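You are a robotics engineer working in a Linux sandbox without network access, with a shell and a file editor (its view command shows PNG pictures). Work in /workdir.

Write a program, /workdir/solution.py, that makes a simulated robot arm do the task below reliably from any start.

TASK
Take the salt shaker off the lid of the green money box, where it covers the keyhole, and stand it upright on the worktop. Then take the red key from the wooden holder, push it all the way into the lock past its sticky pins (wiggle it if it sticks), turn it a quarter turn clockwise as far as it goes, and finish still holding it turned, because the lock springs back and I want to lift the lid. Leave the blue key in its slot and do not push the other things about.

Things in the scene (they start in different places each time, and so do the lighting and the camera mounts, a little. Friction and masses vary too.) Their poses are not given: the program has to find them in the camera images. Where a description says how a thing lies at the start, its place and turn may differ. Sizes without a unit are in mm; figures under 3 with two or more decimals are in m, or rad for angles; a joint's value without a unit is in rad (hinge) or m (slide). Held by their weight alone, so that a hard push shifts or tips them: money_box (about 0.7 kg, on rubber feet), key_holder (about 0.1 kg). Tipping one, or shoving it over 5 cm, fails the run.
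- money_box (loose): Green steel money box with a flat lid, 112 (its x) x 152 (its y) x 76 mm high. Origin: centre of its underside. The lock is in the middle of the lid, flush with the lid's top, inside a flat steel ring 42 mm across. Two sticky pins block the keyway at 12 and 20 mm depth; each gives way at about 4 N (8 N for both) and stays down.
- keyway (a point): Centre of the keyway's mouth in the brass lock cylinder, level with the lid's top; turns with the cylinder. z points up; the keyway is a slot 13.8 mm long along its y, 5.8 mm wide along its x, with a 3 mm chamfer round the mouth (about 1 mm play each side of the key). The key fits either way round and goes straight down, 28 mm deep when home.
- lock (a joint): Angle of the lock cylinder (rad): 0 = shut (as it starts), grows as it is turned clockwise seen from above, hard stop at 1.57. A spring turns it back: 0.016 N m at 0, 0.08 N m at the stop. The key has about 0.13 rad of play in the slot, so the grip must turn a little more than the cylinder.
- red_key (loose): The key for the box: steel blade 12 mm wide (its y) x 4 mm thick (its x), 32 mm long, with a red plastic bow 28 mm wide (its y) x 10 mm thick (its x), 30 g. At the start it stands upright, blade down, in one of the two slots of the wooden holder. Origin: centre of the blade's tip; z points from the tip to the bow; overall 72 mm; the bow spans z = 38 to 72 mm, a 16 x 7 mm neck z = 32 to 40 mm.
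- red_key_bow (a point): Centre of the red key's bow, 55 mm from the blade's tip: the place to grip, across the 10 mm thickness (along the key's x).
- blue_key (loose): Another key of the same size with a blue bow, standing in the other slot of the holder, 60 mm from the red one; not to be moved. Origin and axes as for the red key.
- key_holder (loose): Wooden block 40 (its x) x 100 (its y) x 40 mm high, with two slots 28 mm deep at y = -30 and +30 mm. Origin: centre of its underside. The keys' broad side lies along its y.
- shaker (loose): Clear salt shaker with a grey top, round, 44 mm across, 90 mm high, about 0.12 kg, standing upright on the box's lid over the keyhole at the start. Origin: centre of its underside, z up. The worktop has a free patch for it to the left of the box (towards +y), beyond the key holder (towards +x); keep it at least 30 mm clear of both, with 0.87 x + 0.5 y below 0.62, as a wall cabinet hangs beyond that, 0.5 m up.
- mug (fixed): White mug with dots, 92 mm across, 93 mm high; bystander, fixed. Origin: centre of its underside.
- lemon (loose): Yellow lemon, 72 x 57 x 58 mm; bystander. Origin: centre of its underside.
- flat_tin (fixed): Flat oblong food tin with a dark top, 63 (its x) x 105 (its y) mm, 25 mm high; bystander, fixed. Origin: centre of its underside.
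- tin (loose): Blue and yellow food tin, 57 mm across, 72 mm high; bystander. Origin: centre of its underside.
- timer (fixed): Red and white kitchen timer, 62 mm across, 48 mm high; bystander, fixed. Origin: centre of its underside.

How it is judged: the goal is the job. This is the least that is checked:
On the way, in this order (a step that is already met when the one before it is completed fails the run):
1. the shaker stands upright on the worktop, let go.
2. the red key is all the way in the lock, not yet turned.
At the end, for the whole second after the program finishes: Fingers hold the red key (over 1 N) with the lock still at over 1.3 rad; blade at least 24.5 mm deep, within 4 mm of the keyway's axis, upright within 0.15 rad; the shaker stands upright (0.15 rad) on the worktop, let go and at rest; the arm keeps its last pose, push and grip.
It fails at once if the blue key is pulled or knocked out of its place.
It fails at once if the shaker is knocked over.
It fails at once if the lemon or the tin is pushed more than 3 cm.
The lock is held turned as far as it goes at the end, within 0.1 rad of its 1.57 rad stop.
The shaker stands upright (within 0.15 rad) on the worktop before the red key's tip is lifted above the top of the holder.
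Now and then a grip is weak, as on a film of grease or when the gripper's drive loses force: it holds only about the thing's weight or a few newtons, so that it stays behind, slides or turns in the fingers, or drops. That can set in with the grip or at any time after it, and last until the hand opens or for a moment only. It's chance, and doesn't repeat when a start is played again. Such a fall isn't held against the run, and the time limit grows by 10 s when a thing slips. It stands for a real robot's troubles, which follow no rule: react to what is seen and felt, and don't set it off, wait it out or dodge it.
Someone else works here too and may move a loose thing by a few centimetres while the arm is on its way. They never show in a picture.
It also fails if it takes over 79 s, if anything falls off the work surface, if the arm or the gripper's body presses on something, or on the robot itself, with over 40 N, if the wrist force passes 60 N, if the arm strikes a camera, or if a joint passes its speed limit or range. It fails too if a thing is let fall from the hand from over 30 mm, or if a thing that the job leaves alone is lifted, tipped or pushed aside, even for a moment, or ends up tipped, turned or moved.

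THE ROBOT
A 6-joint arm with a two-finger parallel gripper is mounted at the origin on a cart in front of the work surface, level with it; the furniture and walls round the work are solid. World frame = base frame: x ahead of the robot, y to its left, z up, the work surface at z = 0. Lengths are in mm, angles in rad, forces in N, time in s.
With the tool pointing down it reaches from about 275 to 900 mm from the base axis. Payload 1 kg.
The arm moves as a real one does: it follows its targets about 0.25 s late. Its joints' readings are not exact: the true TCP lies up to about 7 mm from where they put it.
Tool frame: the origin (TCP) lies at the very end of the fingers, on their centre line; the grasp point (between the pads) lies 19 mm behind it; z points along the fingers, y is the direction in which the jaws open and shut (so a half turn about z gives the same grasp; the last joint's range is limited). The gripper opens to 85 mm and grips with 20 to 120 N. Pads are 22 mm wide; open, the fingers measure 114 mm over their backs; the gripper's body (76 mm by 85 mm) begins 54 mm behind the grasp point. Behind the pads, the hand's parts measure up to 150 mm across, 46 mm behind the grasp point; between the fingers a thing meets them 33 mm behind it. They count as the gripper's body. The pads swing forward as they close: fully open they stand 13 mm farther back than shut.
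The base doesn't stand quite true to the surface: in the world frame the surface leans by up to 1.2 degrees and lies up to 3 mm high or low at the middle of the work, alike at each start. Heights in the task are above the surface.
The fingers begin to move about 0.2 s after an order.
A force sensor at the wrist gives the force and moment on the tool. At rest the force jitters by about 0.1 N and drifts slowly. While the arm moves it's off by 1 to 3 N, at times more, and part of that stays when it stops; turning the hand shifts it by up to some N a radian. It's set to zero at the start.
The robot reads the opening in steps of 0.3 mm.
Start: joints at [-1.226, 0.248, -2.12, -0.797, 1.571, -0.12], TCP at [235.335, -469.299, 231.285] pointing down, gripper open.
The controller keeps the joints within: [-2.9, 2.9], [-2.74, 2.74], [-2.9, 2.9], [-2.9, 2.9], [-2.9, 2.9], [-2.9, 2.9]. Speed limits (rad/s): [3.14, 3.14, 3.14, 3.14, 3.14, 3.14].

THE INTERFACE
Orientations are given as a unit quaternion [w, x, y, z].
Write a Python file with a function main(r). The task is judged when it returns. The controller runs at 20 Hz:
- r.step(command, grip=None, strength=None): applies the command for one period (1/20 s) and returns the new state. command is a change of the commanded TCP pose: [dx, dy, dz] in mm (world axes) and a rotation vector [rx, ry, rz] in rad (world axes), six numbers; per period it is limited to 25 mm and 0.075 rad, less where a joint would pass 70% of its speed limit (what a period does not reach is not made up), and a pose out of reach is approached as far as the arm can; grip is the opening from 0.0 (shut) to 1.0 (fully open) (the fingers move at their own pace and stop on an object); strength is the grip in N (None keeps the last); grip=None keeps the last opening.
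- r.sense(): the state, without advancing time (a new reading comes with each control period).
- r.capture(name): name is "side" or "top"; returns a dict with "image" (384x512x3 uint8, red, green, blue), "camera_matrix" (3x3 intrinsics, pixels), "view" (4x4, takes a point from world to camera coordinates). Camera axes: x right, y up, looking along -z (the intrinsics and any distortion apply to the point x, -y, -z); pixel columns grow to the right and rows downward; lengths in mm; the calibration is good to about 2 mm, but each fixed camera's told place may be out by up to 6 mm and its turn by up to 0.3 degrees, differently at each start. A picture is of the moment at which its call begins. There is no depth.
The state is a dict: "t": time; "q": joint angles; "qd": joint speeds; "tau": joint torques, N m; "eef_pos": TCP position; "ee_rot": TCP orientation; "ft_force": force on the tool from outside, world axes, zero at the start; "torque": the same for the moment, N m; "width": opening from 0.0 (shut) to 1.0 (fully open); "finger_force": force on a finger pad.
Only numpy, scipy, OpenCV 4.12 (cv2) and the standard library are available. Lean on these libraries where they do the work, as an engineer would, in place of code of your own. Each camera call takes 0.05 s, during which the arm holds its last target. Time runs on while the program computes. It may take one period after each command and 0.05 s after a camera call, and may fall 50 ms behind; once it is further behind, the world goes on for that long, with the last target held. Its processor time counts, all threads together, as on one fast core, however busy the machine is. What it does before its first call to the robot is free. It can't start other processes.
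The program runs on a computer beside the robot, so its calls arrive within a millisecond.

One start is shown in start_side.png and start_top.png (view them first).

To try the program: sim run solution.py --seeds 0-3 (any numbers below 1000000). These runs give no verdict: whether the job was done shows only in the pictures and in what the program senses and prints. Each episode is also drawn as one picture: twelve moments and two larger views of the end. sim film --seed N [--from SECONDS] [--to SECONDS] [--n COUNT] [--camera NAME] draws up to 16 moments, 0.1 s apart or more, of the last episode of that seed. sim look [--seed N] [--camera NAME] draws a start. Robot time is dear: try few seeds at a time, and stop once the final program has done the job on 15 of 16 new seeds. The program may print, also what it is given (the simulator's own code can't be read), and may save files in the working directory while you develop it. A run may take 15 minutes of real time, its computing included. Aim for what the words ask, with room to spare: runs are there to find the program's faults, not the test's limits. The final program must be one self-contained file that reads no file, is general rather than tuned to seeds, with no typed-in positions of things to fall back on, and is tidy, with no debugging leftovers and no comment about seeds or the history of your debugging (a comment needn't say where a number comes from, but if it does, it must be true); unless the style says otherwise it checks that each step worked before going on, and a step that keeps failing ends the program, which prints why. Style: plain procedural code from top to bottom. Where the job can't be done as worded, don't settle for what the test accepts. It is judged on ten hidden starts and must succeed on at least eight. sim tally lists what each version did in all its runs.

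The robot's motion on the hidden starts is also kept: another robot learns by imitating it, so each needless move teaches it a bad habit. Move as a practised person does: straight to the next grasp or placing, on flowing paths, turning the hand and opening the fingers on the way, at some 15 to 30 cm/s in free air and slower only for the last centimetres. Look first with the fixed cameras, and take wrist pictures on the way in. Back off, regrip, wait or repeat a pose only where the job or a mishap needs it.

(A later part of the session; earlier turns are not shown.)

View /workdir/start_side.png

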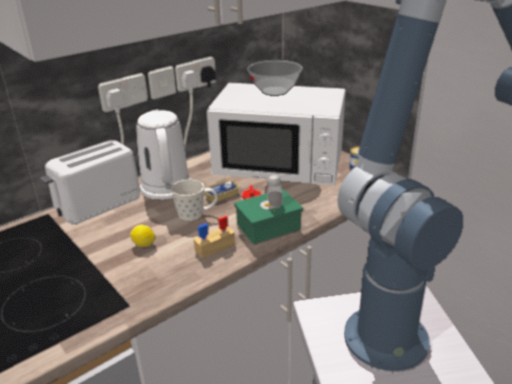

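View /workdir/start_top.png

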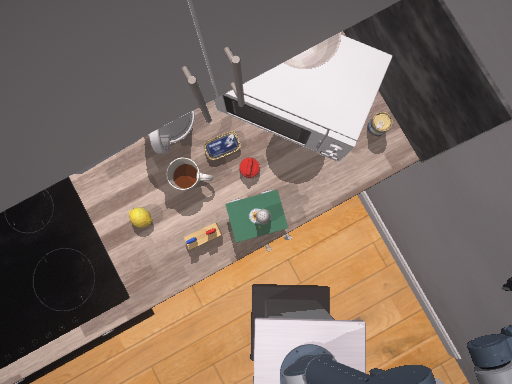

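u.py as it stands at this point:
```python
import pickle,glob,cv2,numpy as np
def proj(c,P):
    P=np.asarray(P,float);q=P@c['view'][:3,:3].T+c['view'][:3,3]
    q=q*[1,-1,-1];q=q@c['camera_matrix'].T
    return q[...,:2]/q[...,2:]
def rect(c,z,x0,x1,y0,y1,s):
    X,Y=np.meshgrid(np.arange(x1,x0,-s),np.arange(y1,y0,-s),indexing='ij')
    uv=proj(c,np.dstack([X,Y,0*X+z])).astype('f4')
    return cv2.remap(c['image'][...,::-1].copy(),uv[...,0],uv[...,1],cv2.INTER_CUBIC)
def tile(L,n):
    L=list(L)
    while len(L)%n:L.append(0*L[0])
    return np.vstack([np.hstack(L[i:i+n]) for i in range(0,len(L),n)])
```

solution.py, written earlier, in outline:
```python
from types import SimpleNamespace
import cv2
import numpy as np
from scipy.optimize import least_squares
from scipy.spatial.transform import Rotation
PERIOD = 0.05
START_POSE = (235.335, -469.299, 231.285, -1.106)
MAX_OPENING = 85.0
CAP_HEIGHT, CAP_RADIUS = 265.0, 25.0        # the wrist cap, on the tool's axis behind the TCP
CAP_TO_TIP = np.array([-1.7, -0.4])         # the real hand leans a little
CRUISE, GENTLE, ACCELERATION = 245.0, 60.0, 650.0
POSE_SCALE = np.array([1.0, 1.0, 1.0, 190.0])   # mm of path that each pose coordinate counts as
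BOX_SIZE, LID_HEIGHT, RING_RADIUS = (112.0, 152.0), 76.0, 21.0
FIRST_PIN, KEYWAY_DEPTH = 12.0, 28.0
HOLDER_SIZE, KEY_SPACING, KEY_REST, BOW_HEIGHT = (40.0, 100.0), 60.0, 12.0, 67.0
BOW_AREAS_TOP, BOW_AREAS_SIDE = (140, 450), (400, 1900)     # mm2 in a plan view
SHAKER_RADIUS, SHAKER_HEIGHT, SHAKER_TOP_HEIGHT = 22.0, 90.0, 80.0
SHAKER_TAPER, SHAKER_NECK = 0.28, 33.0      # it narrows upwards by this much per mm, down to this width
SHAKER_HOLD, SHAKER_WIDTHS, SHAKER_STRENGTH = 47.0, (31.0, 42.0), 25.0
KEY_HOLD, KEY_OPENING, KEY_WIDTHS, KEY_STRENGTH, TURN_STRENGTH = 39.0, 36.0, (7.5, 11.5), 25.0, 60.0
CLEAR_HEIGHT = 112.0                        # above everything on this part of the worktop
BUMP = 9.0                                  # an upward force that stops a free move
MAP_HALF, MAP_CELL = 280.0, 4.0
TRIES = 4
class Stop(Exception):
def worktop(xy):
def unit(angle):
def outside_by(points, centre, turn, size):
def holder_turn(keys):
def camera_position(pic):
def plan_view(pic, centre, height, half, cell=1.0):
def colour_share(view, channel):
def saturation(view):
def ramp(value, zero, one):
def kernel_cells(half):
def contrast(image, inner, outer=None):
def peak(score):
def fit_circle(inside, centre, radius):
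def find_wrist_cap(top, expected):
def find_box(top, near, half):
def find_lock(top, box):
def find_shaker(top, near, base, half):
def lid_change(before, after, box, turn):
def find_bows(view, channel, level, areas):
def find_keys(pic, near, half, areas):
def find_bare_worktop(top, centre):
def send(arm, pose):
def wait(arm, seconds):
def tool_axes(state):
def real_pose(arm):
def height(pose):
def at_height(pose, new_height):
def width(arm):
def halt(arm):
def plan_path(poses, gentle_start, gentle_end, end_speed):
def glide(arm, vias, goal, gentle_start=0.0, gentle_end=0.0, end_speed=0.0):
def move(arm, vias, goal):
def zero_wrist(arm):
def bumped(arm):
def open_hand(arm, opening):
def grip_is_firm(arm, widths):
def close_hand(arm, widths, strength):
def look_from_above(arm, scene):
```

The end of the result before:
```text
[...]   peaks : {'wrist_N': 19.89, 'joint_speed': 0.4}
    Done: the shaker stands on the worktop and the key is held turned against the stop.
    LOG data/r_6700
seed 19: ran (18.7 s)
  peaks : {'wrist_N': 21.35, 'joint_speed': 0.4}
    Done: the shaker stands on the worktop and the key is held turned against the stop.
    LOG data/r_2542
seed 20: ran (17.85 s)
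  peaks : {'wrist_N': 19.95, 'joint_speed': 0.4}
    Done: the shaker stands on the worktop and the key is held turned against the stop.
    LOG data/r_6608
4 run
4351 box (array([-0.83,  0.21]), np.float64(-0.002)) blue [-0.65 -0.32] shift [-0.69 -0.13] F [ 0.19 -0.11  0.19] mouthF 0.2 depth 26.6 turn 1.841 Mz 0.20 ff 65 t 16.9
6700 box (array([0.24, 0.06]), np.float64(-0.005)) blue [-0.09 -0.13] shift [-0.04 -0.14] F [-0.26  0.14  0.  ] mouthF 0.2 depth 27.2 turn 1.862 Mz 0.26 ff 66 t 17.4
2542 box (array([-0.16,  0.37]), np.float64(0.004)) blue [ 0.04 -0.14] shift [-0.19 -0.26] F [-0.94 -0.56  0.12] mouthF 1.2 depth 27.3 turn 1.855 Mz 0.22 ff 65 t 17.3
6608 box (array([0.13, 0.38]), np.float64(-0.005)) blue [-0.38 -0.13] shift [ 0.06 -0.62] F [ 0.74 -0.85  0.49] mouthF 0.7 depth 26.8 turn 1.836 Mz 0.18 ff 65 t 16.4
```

```bash
cd /workdir; cat > an5.py <<'E'
import sys
from u import *
from solution import *
img=np.full((800,1500,3),255,'u1')
for k,name in enumerate(sys.argv[1:]):
    log,pics=pickle.load(open('data/r_%s.pkl'%name,'rb'))
    S=[s for c,g,st,s in log];t=np.array([s['t'] for s in S]);P=np.array([s['eef_pos'] for s in S]);F=np.array([s['ft_force'] for s in S]);W=np.array([s['width'] for s in S])
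    i0=[i for i,(c,g,st,s) in enumerate(log) if st==60][0]
    j=i0+np.argmax((F[i0:,2]>2.3)&(P[i0:,2]<P[-1,2]+22));j2=i0+np.argmax(F[i0:,2]>6.3)
    print(name,'travel past pin1 %.1f..%.1f pin2 %.1f..%.1f'%(P[j,2]-P[-1,2],P[j-1,2]-P[-1,2],P[j2,2]-P[-1,2],P[j2-1,2]-P[-1,2]))
    v=np.linalg.norm(np.diff(P,axis=0),axis=1)/np.diff(t)
    for y,col in((v*.6,(0,0,200)),(P[1:,2]*.7,(200,0,0)),(W[1:]*80,(0,150,0)),(F[1:,2]*5+10,(0,0,0))):
        cv2.polylines(img,[np.c_[t[1:]*80,200*k+195-y].astype(np.int32)],False,col)
cv2.imwrite('T.png',img)
E
python3 an5.py 4351 6700 2542 6608; ls -t pics | head -6
```

View /workdir/T.png

```text
4351 travel past pin1 16.0..17.3 pin2 7.0..8.1
6700 travel past pin1 15.6..16.3 pin2 7.2..8.4
2542 travel past pin1 15.1..16.1 pin2 7.8..9.1
6608 travel past pin1 15.5..16.3 pin2 8.0..9.5
film_38_20.png
film_38_19.png
film_38_18.png
film_38_17.png
film_34_2.png
film_33_16.png
```

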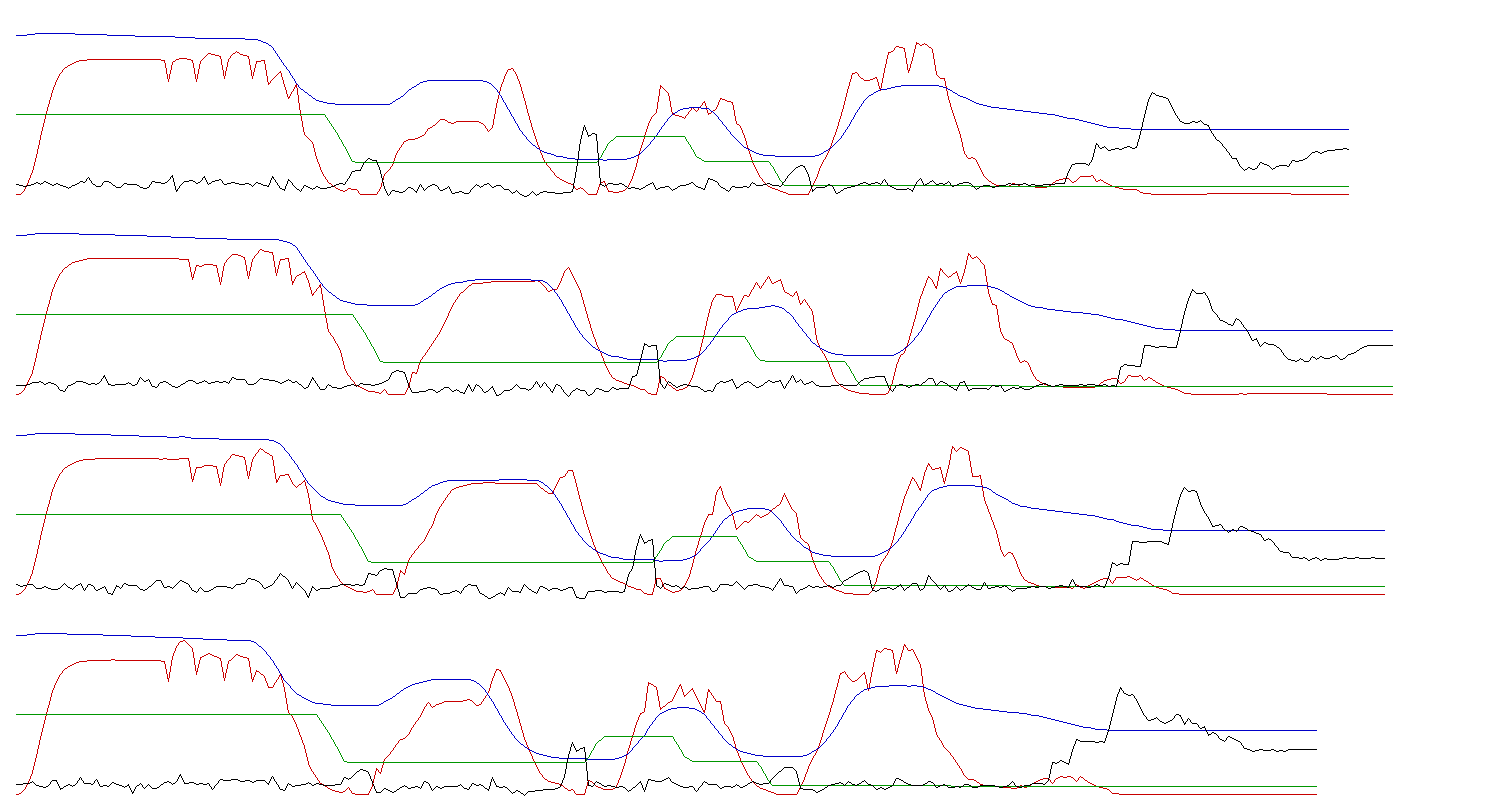

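```bash
cd /workdir; sed -n '1,45p;185,800p' solution.py; awk 'length>120' solution.py
```

View /workdir/pics/film_34_2.png

```text
"""Move the salt shaker off the money box, then unlock the box with the red key and hold it turned.

Places are kept as the top camera sees them. That camera also sees the round cap on the wrist,
which ties its picture to the arm. The side camera watches for things that are moved while the
arm hides them from above. A hand pose is (x, y, z, yaw), pointing down. Units: mm, rad, N, s.
"""
from types import SimpleNamespace

import cv2
import numpy as np
from scipy.optimize import least_squares
from scipy.spatial.transform import Rotation

# The robot.
PERIOD = 0.05
START_POSE = (235.335, -469.299, 231.285, -1.106)
MAX_OPENING = 85.0
CAP_HEIGHT, CAP_RADIUS = 265.0, 25.0        # the wrist cap, on the tool's axis behind the TCP
CAP_TO_TIP = np.array([-1.7, -0.4])         # the real hand leans a little
CRUISE, GENTLE, ACCELERATION = 245.0, 60.0, 650.0
POSE_SCALE = np.array([1.0, 1.0, 1.0, 190.0])   # mm of path that each pose coordinate counts as

# The things.
BOX_SIZE, LID_HEIGHT, RING_RADIUS = (112.0, 152.0), 76.0, 21.0
FIRST_PIN, KEYWAY_DEPTH = 12.0, 28.0
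HOLDER_SIZE, KEY_SPACING, KEY_REST, BOW_HEIGHT = (40.0, 100.0), 60.0, 12.0, 67.0
BOW_AREAS_TOP, BOW_AREAS_SIDE = (140, 450), (400, 1900)     # mm2 in a plan view
SHAKER_RADIUS, SHAKER_HEIGHT, SHAKER_TOP_HEIGHT = 22.0, 90.0, 80.0
SHAKER_TAPER, SHAKER_NECK = 0.28, 33.0      # it narrows upwards by this much per mm, down to this width

# How they are handled. A hold is the height of the TCP above the thing's lowest point.
SHAKER_HOLD, SHAKER_WIDTHS, SHAKER_STRENGTH = 47.0, (31.0, 42.0), 25.0
KEY_HOLD, KEY_OPENING, KEY_WIDTHS, KEY_STRENGTH, TURN_STRENGTH = 39.0, 36.0, (7.5, 11.5), 25.0, 60.0
CLEAR_HEIGHT = 112.0                        # above everything on this part of the worktop
BUMP = 9.0                                  # an upward force that stops a free move
MAP_HALF, MAP_CELL = 280.0, 4.0
TRIES = 4


class Stop(Exception):
    """The job cannot go on."""


# ---------------------------------------------------------------- geometry

    changed = usable & (np.abs(tints[0] - tints[1]) > 0.7) & (outside_by(cells, box, turn, BOX_SIZE) < 0)
    return 4.0 * cv2.morphologyEx(np.uint8(changed), cv2.MORPH_OPEN, np.ones((3, 3))).sum()


def find_bows(view, channel, level, areas):
    """Centre of every patch of one colour that is about the size of a key's bow."""
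    share = colour_share(view, channel)
    count, labels, stats, _ = cv2.connectedComponentsWithStats(np.uint8(share > level))
    bows = []
    for i in range(1, count):
        if areas[0] < stats[i, cv2.CC_STAT_AREA] < areas[1]:
            cells = np.argwhere(labels == i)
            bows.append(np.average(cells, axis=0, weights=ramp(share[tuple(cells.T)], level - 0.01, level + 0.15)))
    return bows


def find_keys(pic, near, half, areas):
    """Places of the red and the blue key standing side by side in the holder, or None."""
    view, corner = plan_view(pic, near, BOW_HEIGHT, half)
    pairs = [(red, blue) for red in find_bows(view, 0, 0.42, areas) for blue in find_bows(view, 2, 0.25, areas)]
    misfits = [abs(np.linalg.norm(red - blue) - KEY_SPACING) for red, blue in pairs]
    return corner + pairs[np.argmin(misfits)] if pairs and min(misfits) < 5 else None


def find_bare_worktop(top, centre):
    """Map of the cells that show bare wood, told by tint so that shadows do not count."""
    view, _ = plan_view(top, centre, 0.0, MAP_HALF, MAP_CELL / 2)
    view = cv2.GaussianBlur(view, (0, 0), 0.8)[::2, ::2] + 4
    tint = np.log(view[..., [0, 2]] / view[..., 1:2])
    rim = len(tint) // 4
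    tint -= np.median(tint[rim:-rim, rim:-rim].reshape(-1, 2), axis=0)
    tint[..., 0] *= (view[..., 0] < 235) | (tint[..., 0] > 0)     # red clips in bright light
    return np.linalg.norm(tint, axis=2) < 0.085


# ---------------------------------------------------------------- moving the arm

def send(arm, pose):
    """One period towards pose, within the controller's step limits so that arm.pose stays true."""
    step = np.asarray(pose, float) - arm.pose
    step /= max(1.0, np.linalg.norm(step[:3]) / 24.9, abs(step[3]) / 0.074)
    arm.pose = arm.pose + step
    arm.state = arm.robot.step([*step[:3], 0.0, 0.0, step[3]], grip=arm.opening / MAX_OPENING, strength=arm.strength)


def wait(arm, seconds):
    for _ in range(round(seconds / PERIOD)):
        send(arm, arm.pose)


def tool_axes(state):
    return Rotation.from_quat(state["ee_rot"], scalar_first=True).as_matrix()


def real_pose(arm):
    axes = tool_axes(arm.state)
    turn = np.arctan2(axes[1, 0], axes[0, 0]) - arm.pose[3]
    return np.array([*arm.state["eef_pos"], arm.pose[3] + (turn + np.pi) % (2 * np.pi) - np.pi])


def height(pose):
    return pose[2] - worktop(pose)


def at_height(pose, new_height):
    return np.array([pose[0], pose[1], worktop(pose) + new_height, pose[3]])


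def width(arm):
    return arm.state["width"] * MAX_OPENING


def halt(arm):
    """Pull the target back to where the lagging arm is now."""
    here = real_pose(arm)
    for _ in range(3):
        send(arm, here)


def plan_path(poses, gentle_start, gentle_end, end_speed):
    """Times and poses along the given poses, with rounded corners and limited acceleration."""
    poses = np.array(poses) * POSE_SCALE
    u = np.linspace(0, 1, 25)[:, None]
    knots = [poses[0]]
    for before, corner, after in zip(poses, poses[1:], poses[2:]):
        enter, leave = (corner + (p - corner) * 45.0 / max(np.linalg.norm(p - corner), 90.0) for p in (before, after))
        knots += list((1 - u) ** 2 * enter + 2 * u * (1 - u) * corner + u ** 2 * leave)
    knots = np.array(knots + [poses[-1]])
    lengths = np.r_[0, np.cumsum(np.linalg.norm(np.diff(knots, axis=0), axis=1))]
    s = np.linspace(0, lengths[-1] + 1e-3, int(lengths[-1] / 2) + 5)
    path = np.column_stack([np.interp(s, lengths, k) for k in knots.T])
    bend = np.linalg.norm(np.gradient(np.gradient(path, s, axis=0), s, axis=0), axis=1)
    limit = np.where((s < gentle_start) | (s > s[-1] - gentle_end), GENTLE, CRUISE)
    squared = np.minimum(limit ** 2, 2 * ACCELERATION / (bend + 1e-9))
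    squared[0], squared[-1] = 0.0, end_speed ** 2
    gain = 2 * ACCELERATION * s
    squared = np.minimum.accumulate(squared - gain) + gain
    speed = np.sqrt(np.maximum(np.minimum.accumulate((squared + gain)[::-1])[::-1] - gain, 0))
    return np.r_[0, np.cumsum(2 * np.diff(s) / (speed[1:] + speed[:-1]))], path / POSE_SCALE


def glide(arm, vias, goal, gentle_start=0.0, gentle_end=0.0, end_speed=0.0):
    """Flow through vias to goal, yielding the time left each period. The caller may change goal in place."""
    planned = goal.copy()
    times, path = plan_path([arm.pose, *vias, goal], gentle_start, gentle_end, end_speed)
    clock, shift, due = 0.0, np.zeros(4), PERIOD
    while True:
        lack = goal - planned - shift
        gap = np.linalg.norm(lack * POSE_SCALE)
        if clock >= times[-1] and gap < 0.5:
            return
        shift += lack * 6.0 / max(gap, 15.0)
        clock += due
        send(arm, [np.interp(clock, times, p) for p in path.T] + shift)
        sent = arm.state["t"]
        yield times[-1] - clock
        due = PERIOD + min(arm.robot.sense()["t"] - sent, PERIOD)      # make up for a picture


def move(arm, vias, goal):
    for _ in glide(arm, vias, goal):
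        pass


def zero_wrist(arm):
    arm.force_zero, arm.torque_zero = arm.state["ft_force"], arm.state["torque"][2]


def bumped(arm):
    return arm.state["ft_force"][2] > BUMP


def open_hand(arm, opening):
    arm.opening = opening
    for _ in range(30):
        wait(arm, PERIOD)
        if width(arm) > opening - 14:
            return
    raise Stop("the fingers do not open")


def grip_is_firm(arm, widths):
    return widths[0] < width(arm) < widths[1] and arm.state["finger_force"] > 0.4 * arm.strength


def close_hand(arm, widths, strength):
    """Close on a thing, afresh if the grip feels weak. False if it is not between the fingers."""
    opening = arm.opening
    for _ in range(TRIES):
        arm.opening, arm.strength = 0.0, strength
        wait(arm, 0.3)
        for _ in range(20):
            before = width(arm)
            wait(arm, PERIOD)
            if grip_is_firm(arm, widths) and abs(width(arm) - before) < 0.4:
                return True
        if not widths[0] < width(arm) < widths[1]:
            return False
        open_hand(arm, opening)
    raise Stop("the grip stays weak")


# ---------------------------------------------------------------- keeping track of the scene

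def look_from_above(arm, scene):
    """Take a top picture, and note how far it shows the hand from where the joints put it."""
    state = arm.robot.sense()
    top = arm.robot.capture("top")
    expected = state["eef_pos"] - CAP_HEIGHT * tool_axes(state)[:, 2]
    seen = find_wrist_cap(top, expected)
    if seen is not None:
        scene.hand_places.append(state["eef_pos"][:2])
        scene.hand_offsets.append(seen - expected[:2] + CAP_TO_TIP)
    return top


def hand_offset(scene, place):
    if not scene.hand_places:
        return np.zeros(2)
    weights = np.exp(-np.linalg.norm(np.array(scene.hand_places) - place, axis=1) / 70.0)
    return np.average(scene.hand_offsets, axis=0, weights=weights)


def hand_pose(scene, place, pose_height, yaw):
    """The pose that brings the TCP over a place seen by the top camera."""
    return at_height([*(place - hand_offset(scene, place)), 0.0, yaw], pose_height)


def in_plain_view(arm, places, margin):
    """Whether places are far enough from the line between the base and the hand to show from above."""
    hand = arm.state["eef_pos"][:2]
    along = np.clip(places @ hand / (hand @ hand), 0, 1)
    return np.linalg.norm(places - along[..., None] * hand, axis=-1) > margin


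def track_box(scene, top):
    """Follow the box by its outline, and more exactly by the lock's ring when that shows."""
    outline = find_box(top, scene.box, 170)
    if outline is not None and np.linalg.norm(outline[0] - scene.box) > 4:
        scene.box, scene.box_turn = outline
    lock = find_lock(top, scene.box) if scene.shaker_base == 0 else None
    if lock is not None:
        scene.box = lock
        if outline is not None:
            scene.box_turn = outline[1]


def track_keys(scene, top):
    keys = find_keys(top, scene.keys.mean(axis=0), 120, BOW_AREAS_TOP)
    if keys is not None and np.linalg.norm(keys - scene.keys, axis=1).max() > 4:
        scene.keys = keys
    return keys is not None


def track_bare_worktop(arm, scene, top):
    cells = scene.map_corner + MAP_CELL * np.moveaxis(np.indices(scene.bare.shape), 0, -1)
    scene.bare = np.where(in_plain_view(arm, cells, 130), find_bare_worktop(top, scene.map_corner + MAP_HALF), scene.bare)


def shaker_has_moved(arm, scene):
    """Whether the side camera shows the lid otherwise than when the shaker was last found."""
    side = arm.robot.capture("side")
    scene.side = scene.side or side
    return lid_change(scene.side, side, scene.box, scene.box_turn) > 200


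def keys_have_moved(arm, scene):
    """Whether the side camera shows both keys away from their known places."""
    keys = find_keys(arm.robot.capture("side"), scene.keys.mean(axis=0), 130, BOW_AREAS_SIDE)
    if keys is None:
        return False
    if scene.side_offset is None:
        scene.side_offset = keys - scene.keys
    return np.linalg.norm(keys - scene.keys - scene.side_offset, axis=1).min() > 10


def survey(arm):
    """Find everything before the arm moves."""
    scene = SimpleNamespace(hand_places=[], hand_offsets=[], shaker_base=LID_HEIGHT)
    top, side = arm.robot.capture("top"), arm.robot.capture("side")
    box = find_box(top, camera_position(top)[:2], 400)
    if box is None:
        raise Stop("the money box is not in view")
    scene.box, scene.box_turn = box
    scene.shaker = find_shaker(top, scene.box, LID_HEIGHT, 80)
    if scene.shaker is None:
        raise Stop("the shaker is not on the lid")
    scene.keys = find_keys(top, camera_position(top)[:2], 400, BOW_AREAS_TOP)
    if scene.keys is None:
        raise Stop("the two keys are not in view")
    middle = (scene.box + scene.keys.mean(axis=0)) / 2
    scene.bare, scene.map_corner = find_bare_worktop(top, middle), middle - MAP_HALF
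    scene.side = side
    keys = find_keys(side, scene.keys.mean(axis=0), 130, BOW_AREAS_SIDE)
    scene.side_offset = None if keys is None else keys - scene.keys
    away = scene.box - camera_position(side)[:2]
    scene.shaker_yaw = np.arctan2(away[1], away[0]) + 0.5       # the side camera sees between the fingers
    return scene


def step_aside(arm, scene, place):
    """After a mishap: let go, move to where the arm does not hide place, and take a top picture."""
    halt(arm)
    if 5 < width(arm) < 60 and arm.opening == 0:
        open_hand(arm, width(arm) + 26)
    clear = scene.shaker_base + SHAKER_HEIGHT + 50
    aside = at_height([*(400 * unit(np.arctan2(place[1], place[0]) - 0.45)), 0.0, arm.pose[3]], clear)
    move(arm, [at_height(arm.pose, clear)], aside)
    wait(arm, 0.2)
    return look_from_above(arm, scene)


# ---------------------------------------------------------------- the shaker

def room_at(scene, places):
    """Distance from places to the nearest thing or edge on the worktop."""
    room = MAP_CELL * cv2.distanceTransform(np.pad(np.uint8(scene.bare), 1), cv2.DIST_L2, 5)
    cells = np.clip(np.round((places - scene.map_corner) / MAP_CELL).astype(int) + 1, 0, len(room) - 1)
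    return room[cells[..., 0], cells[..., 1]]


def finger_room(scene, places, yaw):
    return np.minimum(*(room_at(scene, places + side * 50 * unit(yaw + np.pi / 2)) for side in (-1, 1)))


def is_good_spot(scene, places, spare):
    """Whether a shaker at places is 30 mm clear of the box and the holder and short of the wall cabinet."""
    gap = np.minimum(outside_by(places, scene.box, scene.box_turn, BOX_SIZE),
                     outside_by(places, scene.keys.mean(axis=0), holder_turn(scene.keys), HOLDER_SIZE))
    return (gap > SHAKER_RADIUS + 30 + spare) & (places @ [0.87, 0.5] < 620 - 2 * spare)


def choose_spot(scene):
    """The best place and hand yaw for setting the shaker down: left of the box, beyond the holder, roomy and near."""
    spots = scene.map_corner + MAP_CELL * np.argwhere(scene.bare)
    spots = spots[is_good_spot(scene, spots, 6) & (room_at(scene, spots) > SHAKER_RADIUS + 20)]
    cost = (60 * (spots[:, 0] < scene.keys[:, 0].mean()) + 60 * (spots[:, 1] < scene.box[1])
            + 0.15 * (np.linalg.norm(spots - scene.shaker, axis=1) + np.linalg.norm(spots - scene.keys[0], axis=1))
            + 2 * np.maximum(70 - room_at(scene, spots), 0))
    on_the_way = 0.35 * scene.shaker_yaw + 0.65 * (holder_turn(scene.keys) + np.pi / 2)
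    yaws = on_the_way + np.radians([0, -25, 25, -50, 50, -75])
    rooms = np.array([finger_room(scene, spots, yaw) for yaw in yaws])
    if not np.any(rooms > 12):
        raise Stop("there is no free patch for the shaker")
    cost = np.where(rooms > 12, cost + 3 * np.maximum(25 - rooms, 0) + 15 * np.abs(yaws - on_the_way)[:, None], np.inf)
    best_yaw, best_spot = np.unravel_index(cost.argmin(), cost.shape)
    return spots[best_spot], yaws[best_yaw]


def reach_shaker(arm, scene):
    """Bring the open fingers round the shaker. False if it was moved while hidden from above."""
    arm.opening = MAX_OPENING
    hold_height = scene.shaker_base + SHAKER_HOLD
    goal = hand_pose(scene, scene.shaker, hold_height, scene.shaker_yaw)
    above = at_height(goal, scene.shaker_base + SHAKER_HEIGHT + 48)
    for tick, left in enumerate(glide(arm, [above], goal, gentle_end=8)):
        if bumped(arm):
            return False
        if 0.2 < left < 2.0 and tick % 6 == 0:
            top = look_from_above(arm, scene)
            track_box(scene, top)
            track_keys(scene, top)
            track_bare_worktop(arm, scene, top)
            if in_plain_view(arm, scene.shaker, 100):
                shaker = find_shaker(top, scene.shaker, scene.shaker_base, 60)
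                if shaker is not None and np.linalg.norm(shaker - scene.shaker) > 3:
                    scene.shaker, scene.side = shaker, None
            goal[:] = hand_pose(scene, scene.shaker, hold_height, scene.shaker_yaw)
        elif left > 0.1 and tick % 6 == 3 and not in_plain_view(arm, scene.shaker, 100) and shaker_has_moved(arm, scene):
            return False
    return not shaker_has_moved(arm, scene)


def set_down(arm, rest_height):
    """Lower the shaker until it is felt to stand or must be down, and return the hand's height."""
    unloaded = min(arm.state["ft_force"][2], 1.0)
    while height(arm.state["eef_pos"]) > rest_height - 3:
        before = arm.state["eef_pos"][2]
        send(arm, arm.pose - [0, 0, 12 * PERIOD, 0])
        load = arm.state["ft_force"][2] - unloaded
        if load > BUMP or (load > 2.5 and before - arm.state["eef_pos"][2] < 0.3):
            break
    send(arm, [*arm.pose[:2], arm.state["eef_pos"][2], arm.pose[3]])
    return height(arm.pose)


def carry_shaker(arm, scene):
    """Grip the shaker and stand it on the free patch. False if it is not certain where or how it stands."""
    rest_height, carry_height = scene.shaker_base + SHAKER_HOLD, CLEAR_HEIGHT + SHAKER_HOLD
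    for _ in range(TRIES):
        if not close_hand(arm, SHAKER_WIDTHS, SHAKER_STRENGTH):
            return False
        spot, yaw = choose_spot(scene)
        start, gripped, slide = arm.pose.copy(), width(arm), 0.0
        goal = hand_pose(scene, spot, SHAKER_HOLD + 3, yaw)
        vias = [at_height(start, carry_height), at_height(goal, carry_height)]
        put_back = False
        for left in glide(arm, vias, goal, gentle_start=16, gentle_end=8, end_speed=12):
            if width(arm) < 20:
                print("The shaker slipped out of the fingers.")
                return False
            if width(arm) < gripped - 1.2 or arm.state["finger_force"] < 0.4 * arm.strength:
                slide = max(slide, 1.0, (gripped - width(arm)) / SHAKER_TAPER if width(arm) > SHAKER_NECK else 30.0)
                goal[2] = at_height(goal, SHAKER_HOLD + 3 + slide)[2]
                hand = arm.state["eef_pos"][:2]
                over_lid = outside_by(hand + hand_offset(scene, hand), scene.box, scene.box_turn, BOX_SIZE) < -30
                put_back = np.linalg.norm(hand - start[:2]) < 5 or (over_lid and scene.shaker_base > 0)
            if put_back or (left < 1.0 and bumped(arm)):
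                halt(arm)
                break
        if not put_back:
            scene.shaker, scene.shaker_base = spot, 0.0
            if set_down(arm, SHAKER_HOLD) > SHAKER_HOLD + slide + 10:
                raise Stop("the shaker meets something above the worktop")
            steady = slide == 0 and width(arm) > gripped - 1.2
            open_hand(arm, 62)
            return steady
        print("The shaker slides in the fingers: putting it back to grip it again.")
        set_down(arm, rest_height)
        open_hand(arm, 70)
        move(arm, [], at_height(arm.pose, rest_height))
    raise Stop("the shaker keeps sliding in the fingers")


def find_shaker_again(arm, scene):
    """Look for the shaker round the place where the hand left it, on the lid or on the worktop."""
    near = arm.state["eef_pos"][:2]
    top = step_aside(arm, scene, near)
    track_box(scene, top)
    track_keys(scene, top)
    track_bare_worktop(arm, scene, top)
    for base in (LID_HEIGHT, 0.0):
        shaker = find_shaker(top, near, base, 100)
        if shaker is not None and (outside_by(shaker, scene.box, scene.box_turn, BOX_SIZE) < 0) == (base > 0):
            scene.shaker, scene.shaker_base, scene.side = shaker, base, None
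            if base == 0:
                yaws = np.linspace(-0.5, 2.5, 21)
                scene.shaker_yaw = max(yaws, key=lambda yaw: finger_room(scene, shaker, yaw))
            return
    raise Stop("the shaker is not standing upright anywhere near, and I cannot right it")


def clear_the_lock(arm, scene):
    for _ in range(TRIES):
        if reach_shaker(arm, scene) and carry_shaker(arm, scene):
            return
        print("Looking for the shaker again.")
        find_shaker_again(arm, scene)
        if scene.shaker_base == 0 and is_good_spot(scene, scene.shaker, 0):
            return
    raise Stop("the shaker could not be moved to the worktop")


# ---------------------------------------------------------------- the key

def over_key(scene):
    return hand_pose(scene, scene.keys[0], KEY_REST + KEY_HOLD, holder_turn(scene.keys) + np.pi / 2)


def over_lock(scene, pose_height):
    """Of the two ways round, this one leaves the last joint room for the turn."""
    return hand_pose(scene, scene.box, pose_height, scene.box_turn + np.pi / 2)


def reach_key(arm, scene):
    """Bring the half open fingers round the red bow. False if the keys were moved while hidden from above."""
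    track_keys(scene, look_from_above(arm, scene))
    goal = over_key(scene)
    clear = max(CLEAR_HEIGHT + 10, height(arm.pose))
    vias = [at_height(arm.pose, clear), at_height(goal, clear)]
    for tick, left in enumerate(glide(arm, vias, goal, gentle_end=8)):
        if bumped(arm):
            return False
        if height(arm.state["eef_pos"]) > SHAKER_HEIGHT + 3:
            arm.opening = KEY_OPENING
        if 0.3 < left < 1.3 and tick % 6 == 0:
            top = look_from_above(arm, scene)
            if left > 0.8:
                track_keys(scene, top)
            goal[:] = over_key(scene)
        elif 0.1 < left < 1.0 and tick % 6 in (2, 4) and keys_have_moved(arm, scene):
            return False
    wait(arm, 0.15)
    return True


def carry_key(arm, scene):
    """Grip the key, draw it out and bring it over the keyway. False if it is missed or lost."""
    for _ in range(TRIES):
        if not close_hand(arm, KEY_WIDTHS, KEY_STRENGTH):
            return False
        start = arm.pose.copy()
        arm.key_hold = height(arm.state["eef_pos"]) - KEY_REST
        carry_height, end_height = CLEAR_HEIGHT + arm.key_hold, LID_HEIGHT + arm.key_hold + 4
        track_box(scene, look_from_above(arm, scene))
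        goal = over_lock(scene, end_height)
        vias = [at_height(start, carry_height), at_height(goal, carry_height)]
        for tick, left in enumerate(glide(arm, vias, goal, gentle_start=12, gentle_end=18, end_speed=12)):
            if width(arm) < 5:
                print("The key slipped out of the fingers.")
                return False
            if arm.state["eef_pos"][2] < start[2] + 10 and not grip_is_firm(arm, KEY_WIDTHS):
                break
            if left < 1.0 and bumped(arm):
                print("The key touched down early: coming down again slowly.")
                halt(arm)
                move(arm, [at_height(arm.pose, carry_height)], at_height(goal, carry_height))
                return True
            if 0.1 < left < 1.3 and tick % 6 == 0:
                track_box(scene, look_from_above(arm, scene))
                goal[:] = over_lock(scene, end_height)
        else:
            return True
        print("The grip on the key is weak: gripping it again in the holder.")
        halt(arm)
        move(arm, [], start)
        wait(arm, 0.2)
        open_hand(arm, KEY_OPENING)
    raise Stop("the grip on the key stays weak")


def fetch_key(arm, scene):
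    for _ in range(TRIES):
        if reach_key(arm, scene) and carry_key(arm, scene):
            return
        print("Looking for the red key again.")
        if not track_keys(scene, step_aside(arm, scene, scene.keys[0])):
            raise Stop("the red key is no longer standing in the holder, and I cannot pick it up lying")
        scene.side_offset = None
    raise Stop("the red key could not be taken from the holder")


def give_way(arm, force, slack):
    """Sideways step that follows the force on the key, keeping the target within slack of the arm."""
    step = np.clip(0.035 * np.sign(force[:2]) * np.maximum(np.abs(force[:2]) - 0.6, 0), -0.25, 0.25)
    lead = arm.pose[:2] - arm.state["eef_pos"][:2]
    return np.where((np.abs(lead) > slack) & (lead * step > 0), 0.0, step)


def push_key(arm, depth_known):
    """Push the key down by feel. Returns "home", "missed" (the mouth), "stuck", "slipped" or "lost".

    After a fresh grip only the least depth is known; a stop far firmer than both pins is then the bottom.
    """
    arm.strength = TURN_STRENGTH
    mouth = worktop(arm.pose) + LID_HEIGHT + arm.key_hold       # TCP height with the tip level with the lid
    yaw = arm.pose[3]
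    depth = reached = mouth - arm.state["eef_pos"][2]
    past_pin = stalled = 0.0
    while True:
        z = arm.state["eef_pos"][2]
        force = arm.state["ft_force"] - arm.force_zero
        advance, depth = mouth - z - depth, mouth - z
        if depth < 0 and np.linalg.norm(force) < 2.5:
            arm.force_zero = arm.force_zero + 0.3 * force
            arm.torque_zero += 0.3 * (arm.state["torque"][2] - arm.torque_zero)

        # The travel against the pins gives the depth even if the key has slid out of the fingers a little.
        past_pin += advance if force[2] > 2.5 else 0.0
        felt_depth = max(depth, FIRST_PIN + past_pin) if past_pin > 6 else depth
        inside, deep_enough = felt_depth > 6, felt_depth > KEYWAY_DEPTH - 1.7
        reached, stalled = (depth, 0.0) if depth > reached + (2.0 if inside else 0.3) else (reached, stalled + PERIOD)

        if width(arm) < 5:
            return "lost"
        if advance < 0.15 and ((deep_enough and force[2] > 12) or (not depth_known and force[2] > 17)):
            return "home"
        if depth > KEYWAY_DEPTH + 2.5:
            return "slipped"
        if stalled > (3.0 if inside else 1.4):
            return "stuck" if inside else "missed"

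        free_run = depth_known and force[2] < 11 and 3 < felt_depth < KEYWAY_DEPTH - 1 - (z - arm.pose[2])
        speed = 30 if free_run else 8 if inside else 12
        pose = arm.pose + [*give_way(arm, force, 1.6 if inside else 2.5), -speed * PERIOD, 0]
        if force[2] > (18 + 3 * stalled if inside else 6):
            pose[2] = max(pose[2], z - 0.5)
        wiggle = 0.08 * np.sin(10 * (stalled - 0.8)) if stalled > 0.8 else 0.0
        send(arm, [*pose[:3], yaw + wiggle])


def regrip_key(arm, depth):
    """Take a fresh grip on the key, which stands at least this deep in the lock."""
    halt(arm)
    open_hand(arm, KEY_OPENING)
    move(arm, [], at_height(arm.pose, LID_HEIGHT + KEY_HOLD - depth))
    wait(arm, 0.2)
    zero_wrist(arm)
    arm.key_hold = KEY_HOLD
    if not close_hand(arm, KEY_WIDTHS, TURN_STRENGTH):
        raise Stop("the key is not standing in the lock")


def insert_key(arm, scene):
    search = [(4, 0), (-4, 0), (0, 4), (0, -4), (4, 4), (-4, 4), (-4, -4), (4, -4), (8, 0), (-8, 0), (0, 8), (0, -8)]
    regrips = 0
    while True:
        outcome = push_key(arm, depth_known=regrips == 0)
        send(arm, [*arm.pose[:2], arm.state["eef_pos"][2] - 0.3, arm.pose[3]])
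        if outcome == "home":
            return
        if outcome == "slipped" and regrips < TRIES:
            print("The key slides in the fingers: gripping it again.")
            regrips += 1
            regrip_key(arm, FIRST_PIN)
        elif outcome == "missed" and search:
            print("The key missed the keyway: trying beside.")
            track_box(scene, look_from_above(arm, scene))
            lifted = arm.pose + [0, 0, 4, 0]
            along, across = search.pop(0)
            beside = over_lock(scene, height(lifted))
            beside[:2] += along * unit(scene.box_turn) + across * unit(scene.box_turn + np.pi / 2)
            move(arm, [], lifted)
            wait(arm, 0.15)
            move(arm, [], beside)
        else:
            raise Stop(f"the key does not go into the lock ({outcome})")


def turn_to_stop(arm):
    """Turn clockwise until the hard stop is felt above the spring, and lean on it lightly. False if that fails."""
    start = arm.pose[3]
    for tick in range(1, 120):
        turned, torque = start - real_pose(arm)[3], arm.state["torque"][2] - arm.torque_zero
        if turned > 1.65 and torque > 0.15:
            send(arm, [*arm.pose[:3], start - turned - 0.03])
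            wait(arm, 0.4)
            return arm.state["torque"][2] - arm.torque_zero > 0.14 and grip_is_firm(arm, KEY_WIDTHS)
        if turned > 1.95 or torque > 0.3 or not grip_is_firm(arm, KEY_WIDTHS):
            break
        rate = np.clip(min(0.2 * tick, 4 * (1.85 - start + arm.pose[3])), 0.3, 1.25)
        send(arm, arm.pose + [*give_way(arm, arm.state["ft_force"] - arm.force_zero, 1.6), 0, -rate * PERIOD])
    return False


def unlock(arm, scene):
    for _ in range(TRIES):
        if turn_to_stop(arm):
            return
        print("The lock is not held at its stop: turning back to grip the key again.")
        move(arm, [], np.array([*arm.pose[:3], over_lock(scene, 0)[3]]))
        wait(arm, 0.4)
        regrip_key(arm, KEYWAY_DEPTH - 2)
        insert_key(arm, scene)
    raise Stop("the lock cannot be held at its stop")


def main(r):
    arm = SimpleNamespace(robot=r, state=r.sense(), pose=np.array(START_POSE), opening=MAX_OPENING,
                          strength=SHAKER_STRENGTH)
    try:
        scene = survey(arm)
        clear_the_lock(arm, scene)
        fetch_key(arm, scene)
        zero_wrist(arm)
        insert_key(arm, scene)
    scene.bare = np.where(in_plain_view(arm, cells, 130), find_bare_worktop(top, scene.map_corner + MAP_HALF), scene.bare)
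        elif left > 0.1 and tick % 6 == 3 and not in_plain_view(arm, scene.shaker, 100) and shaker_has_moved(arm, scene):
```

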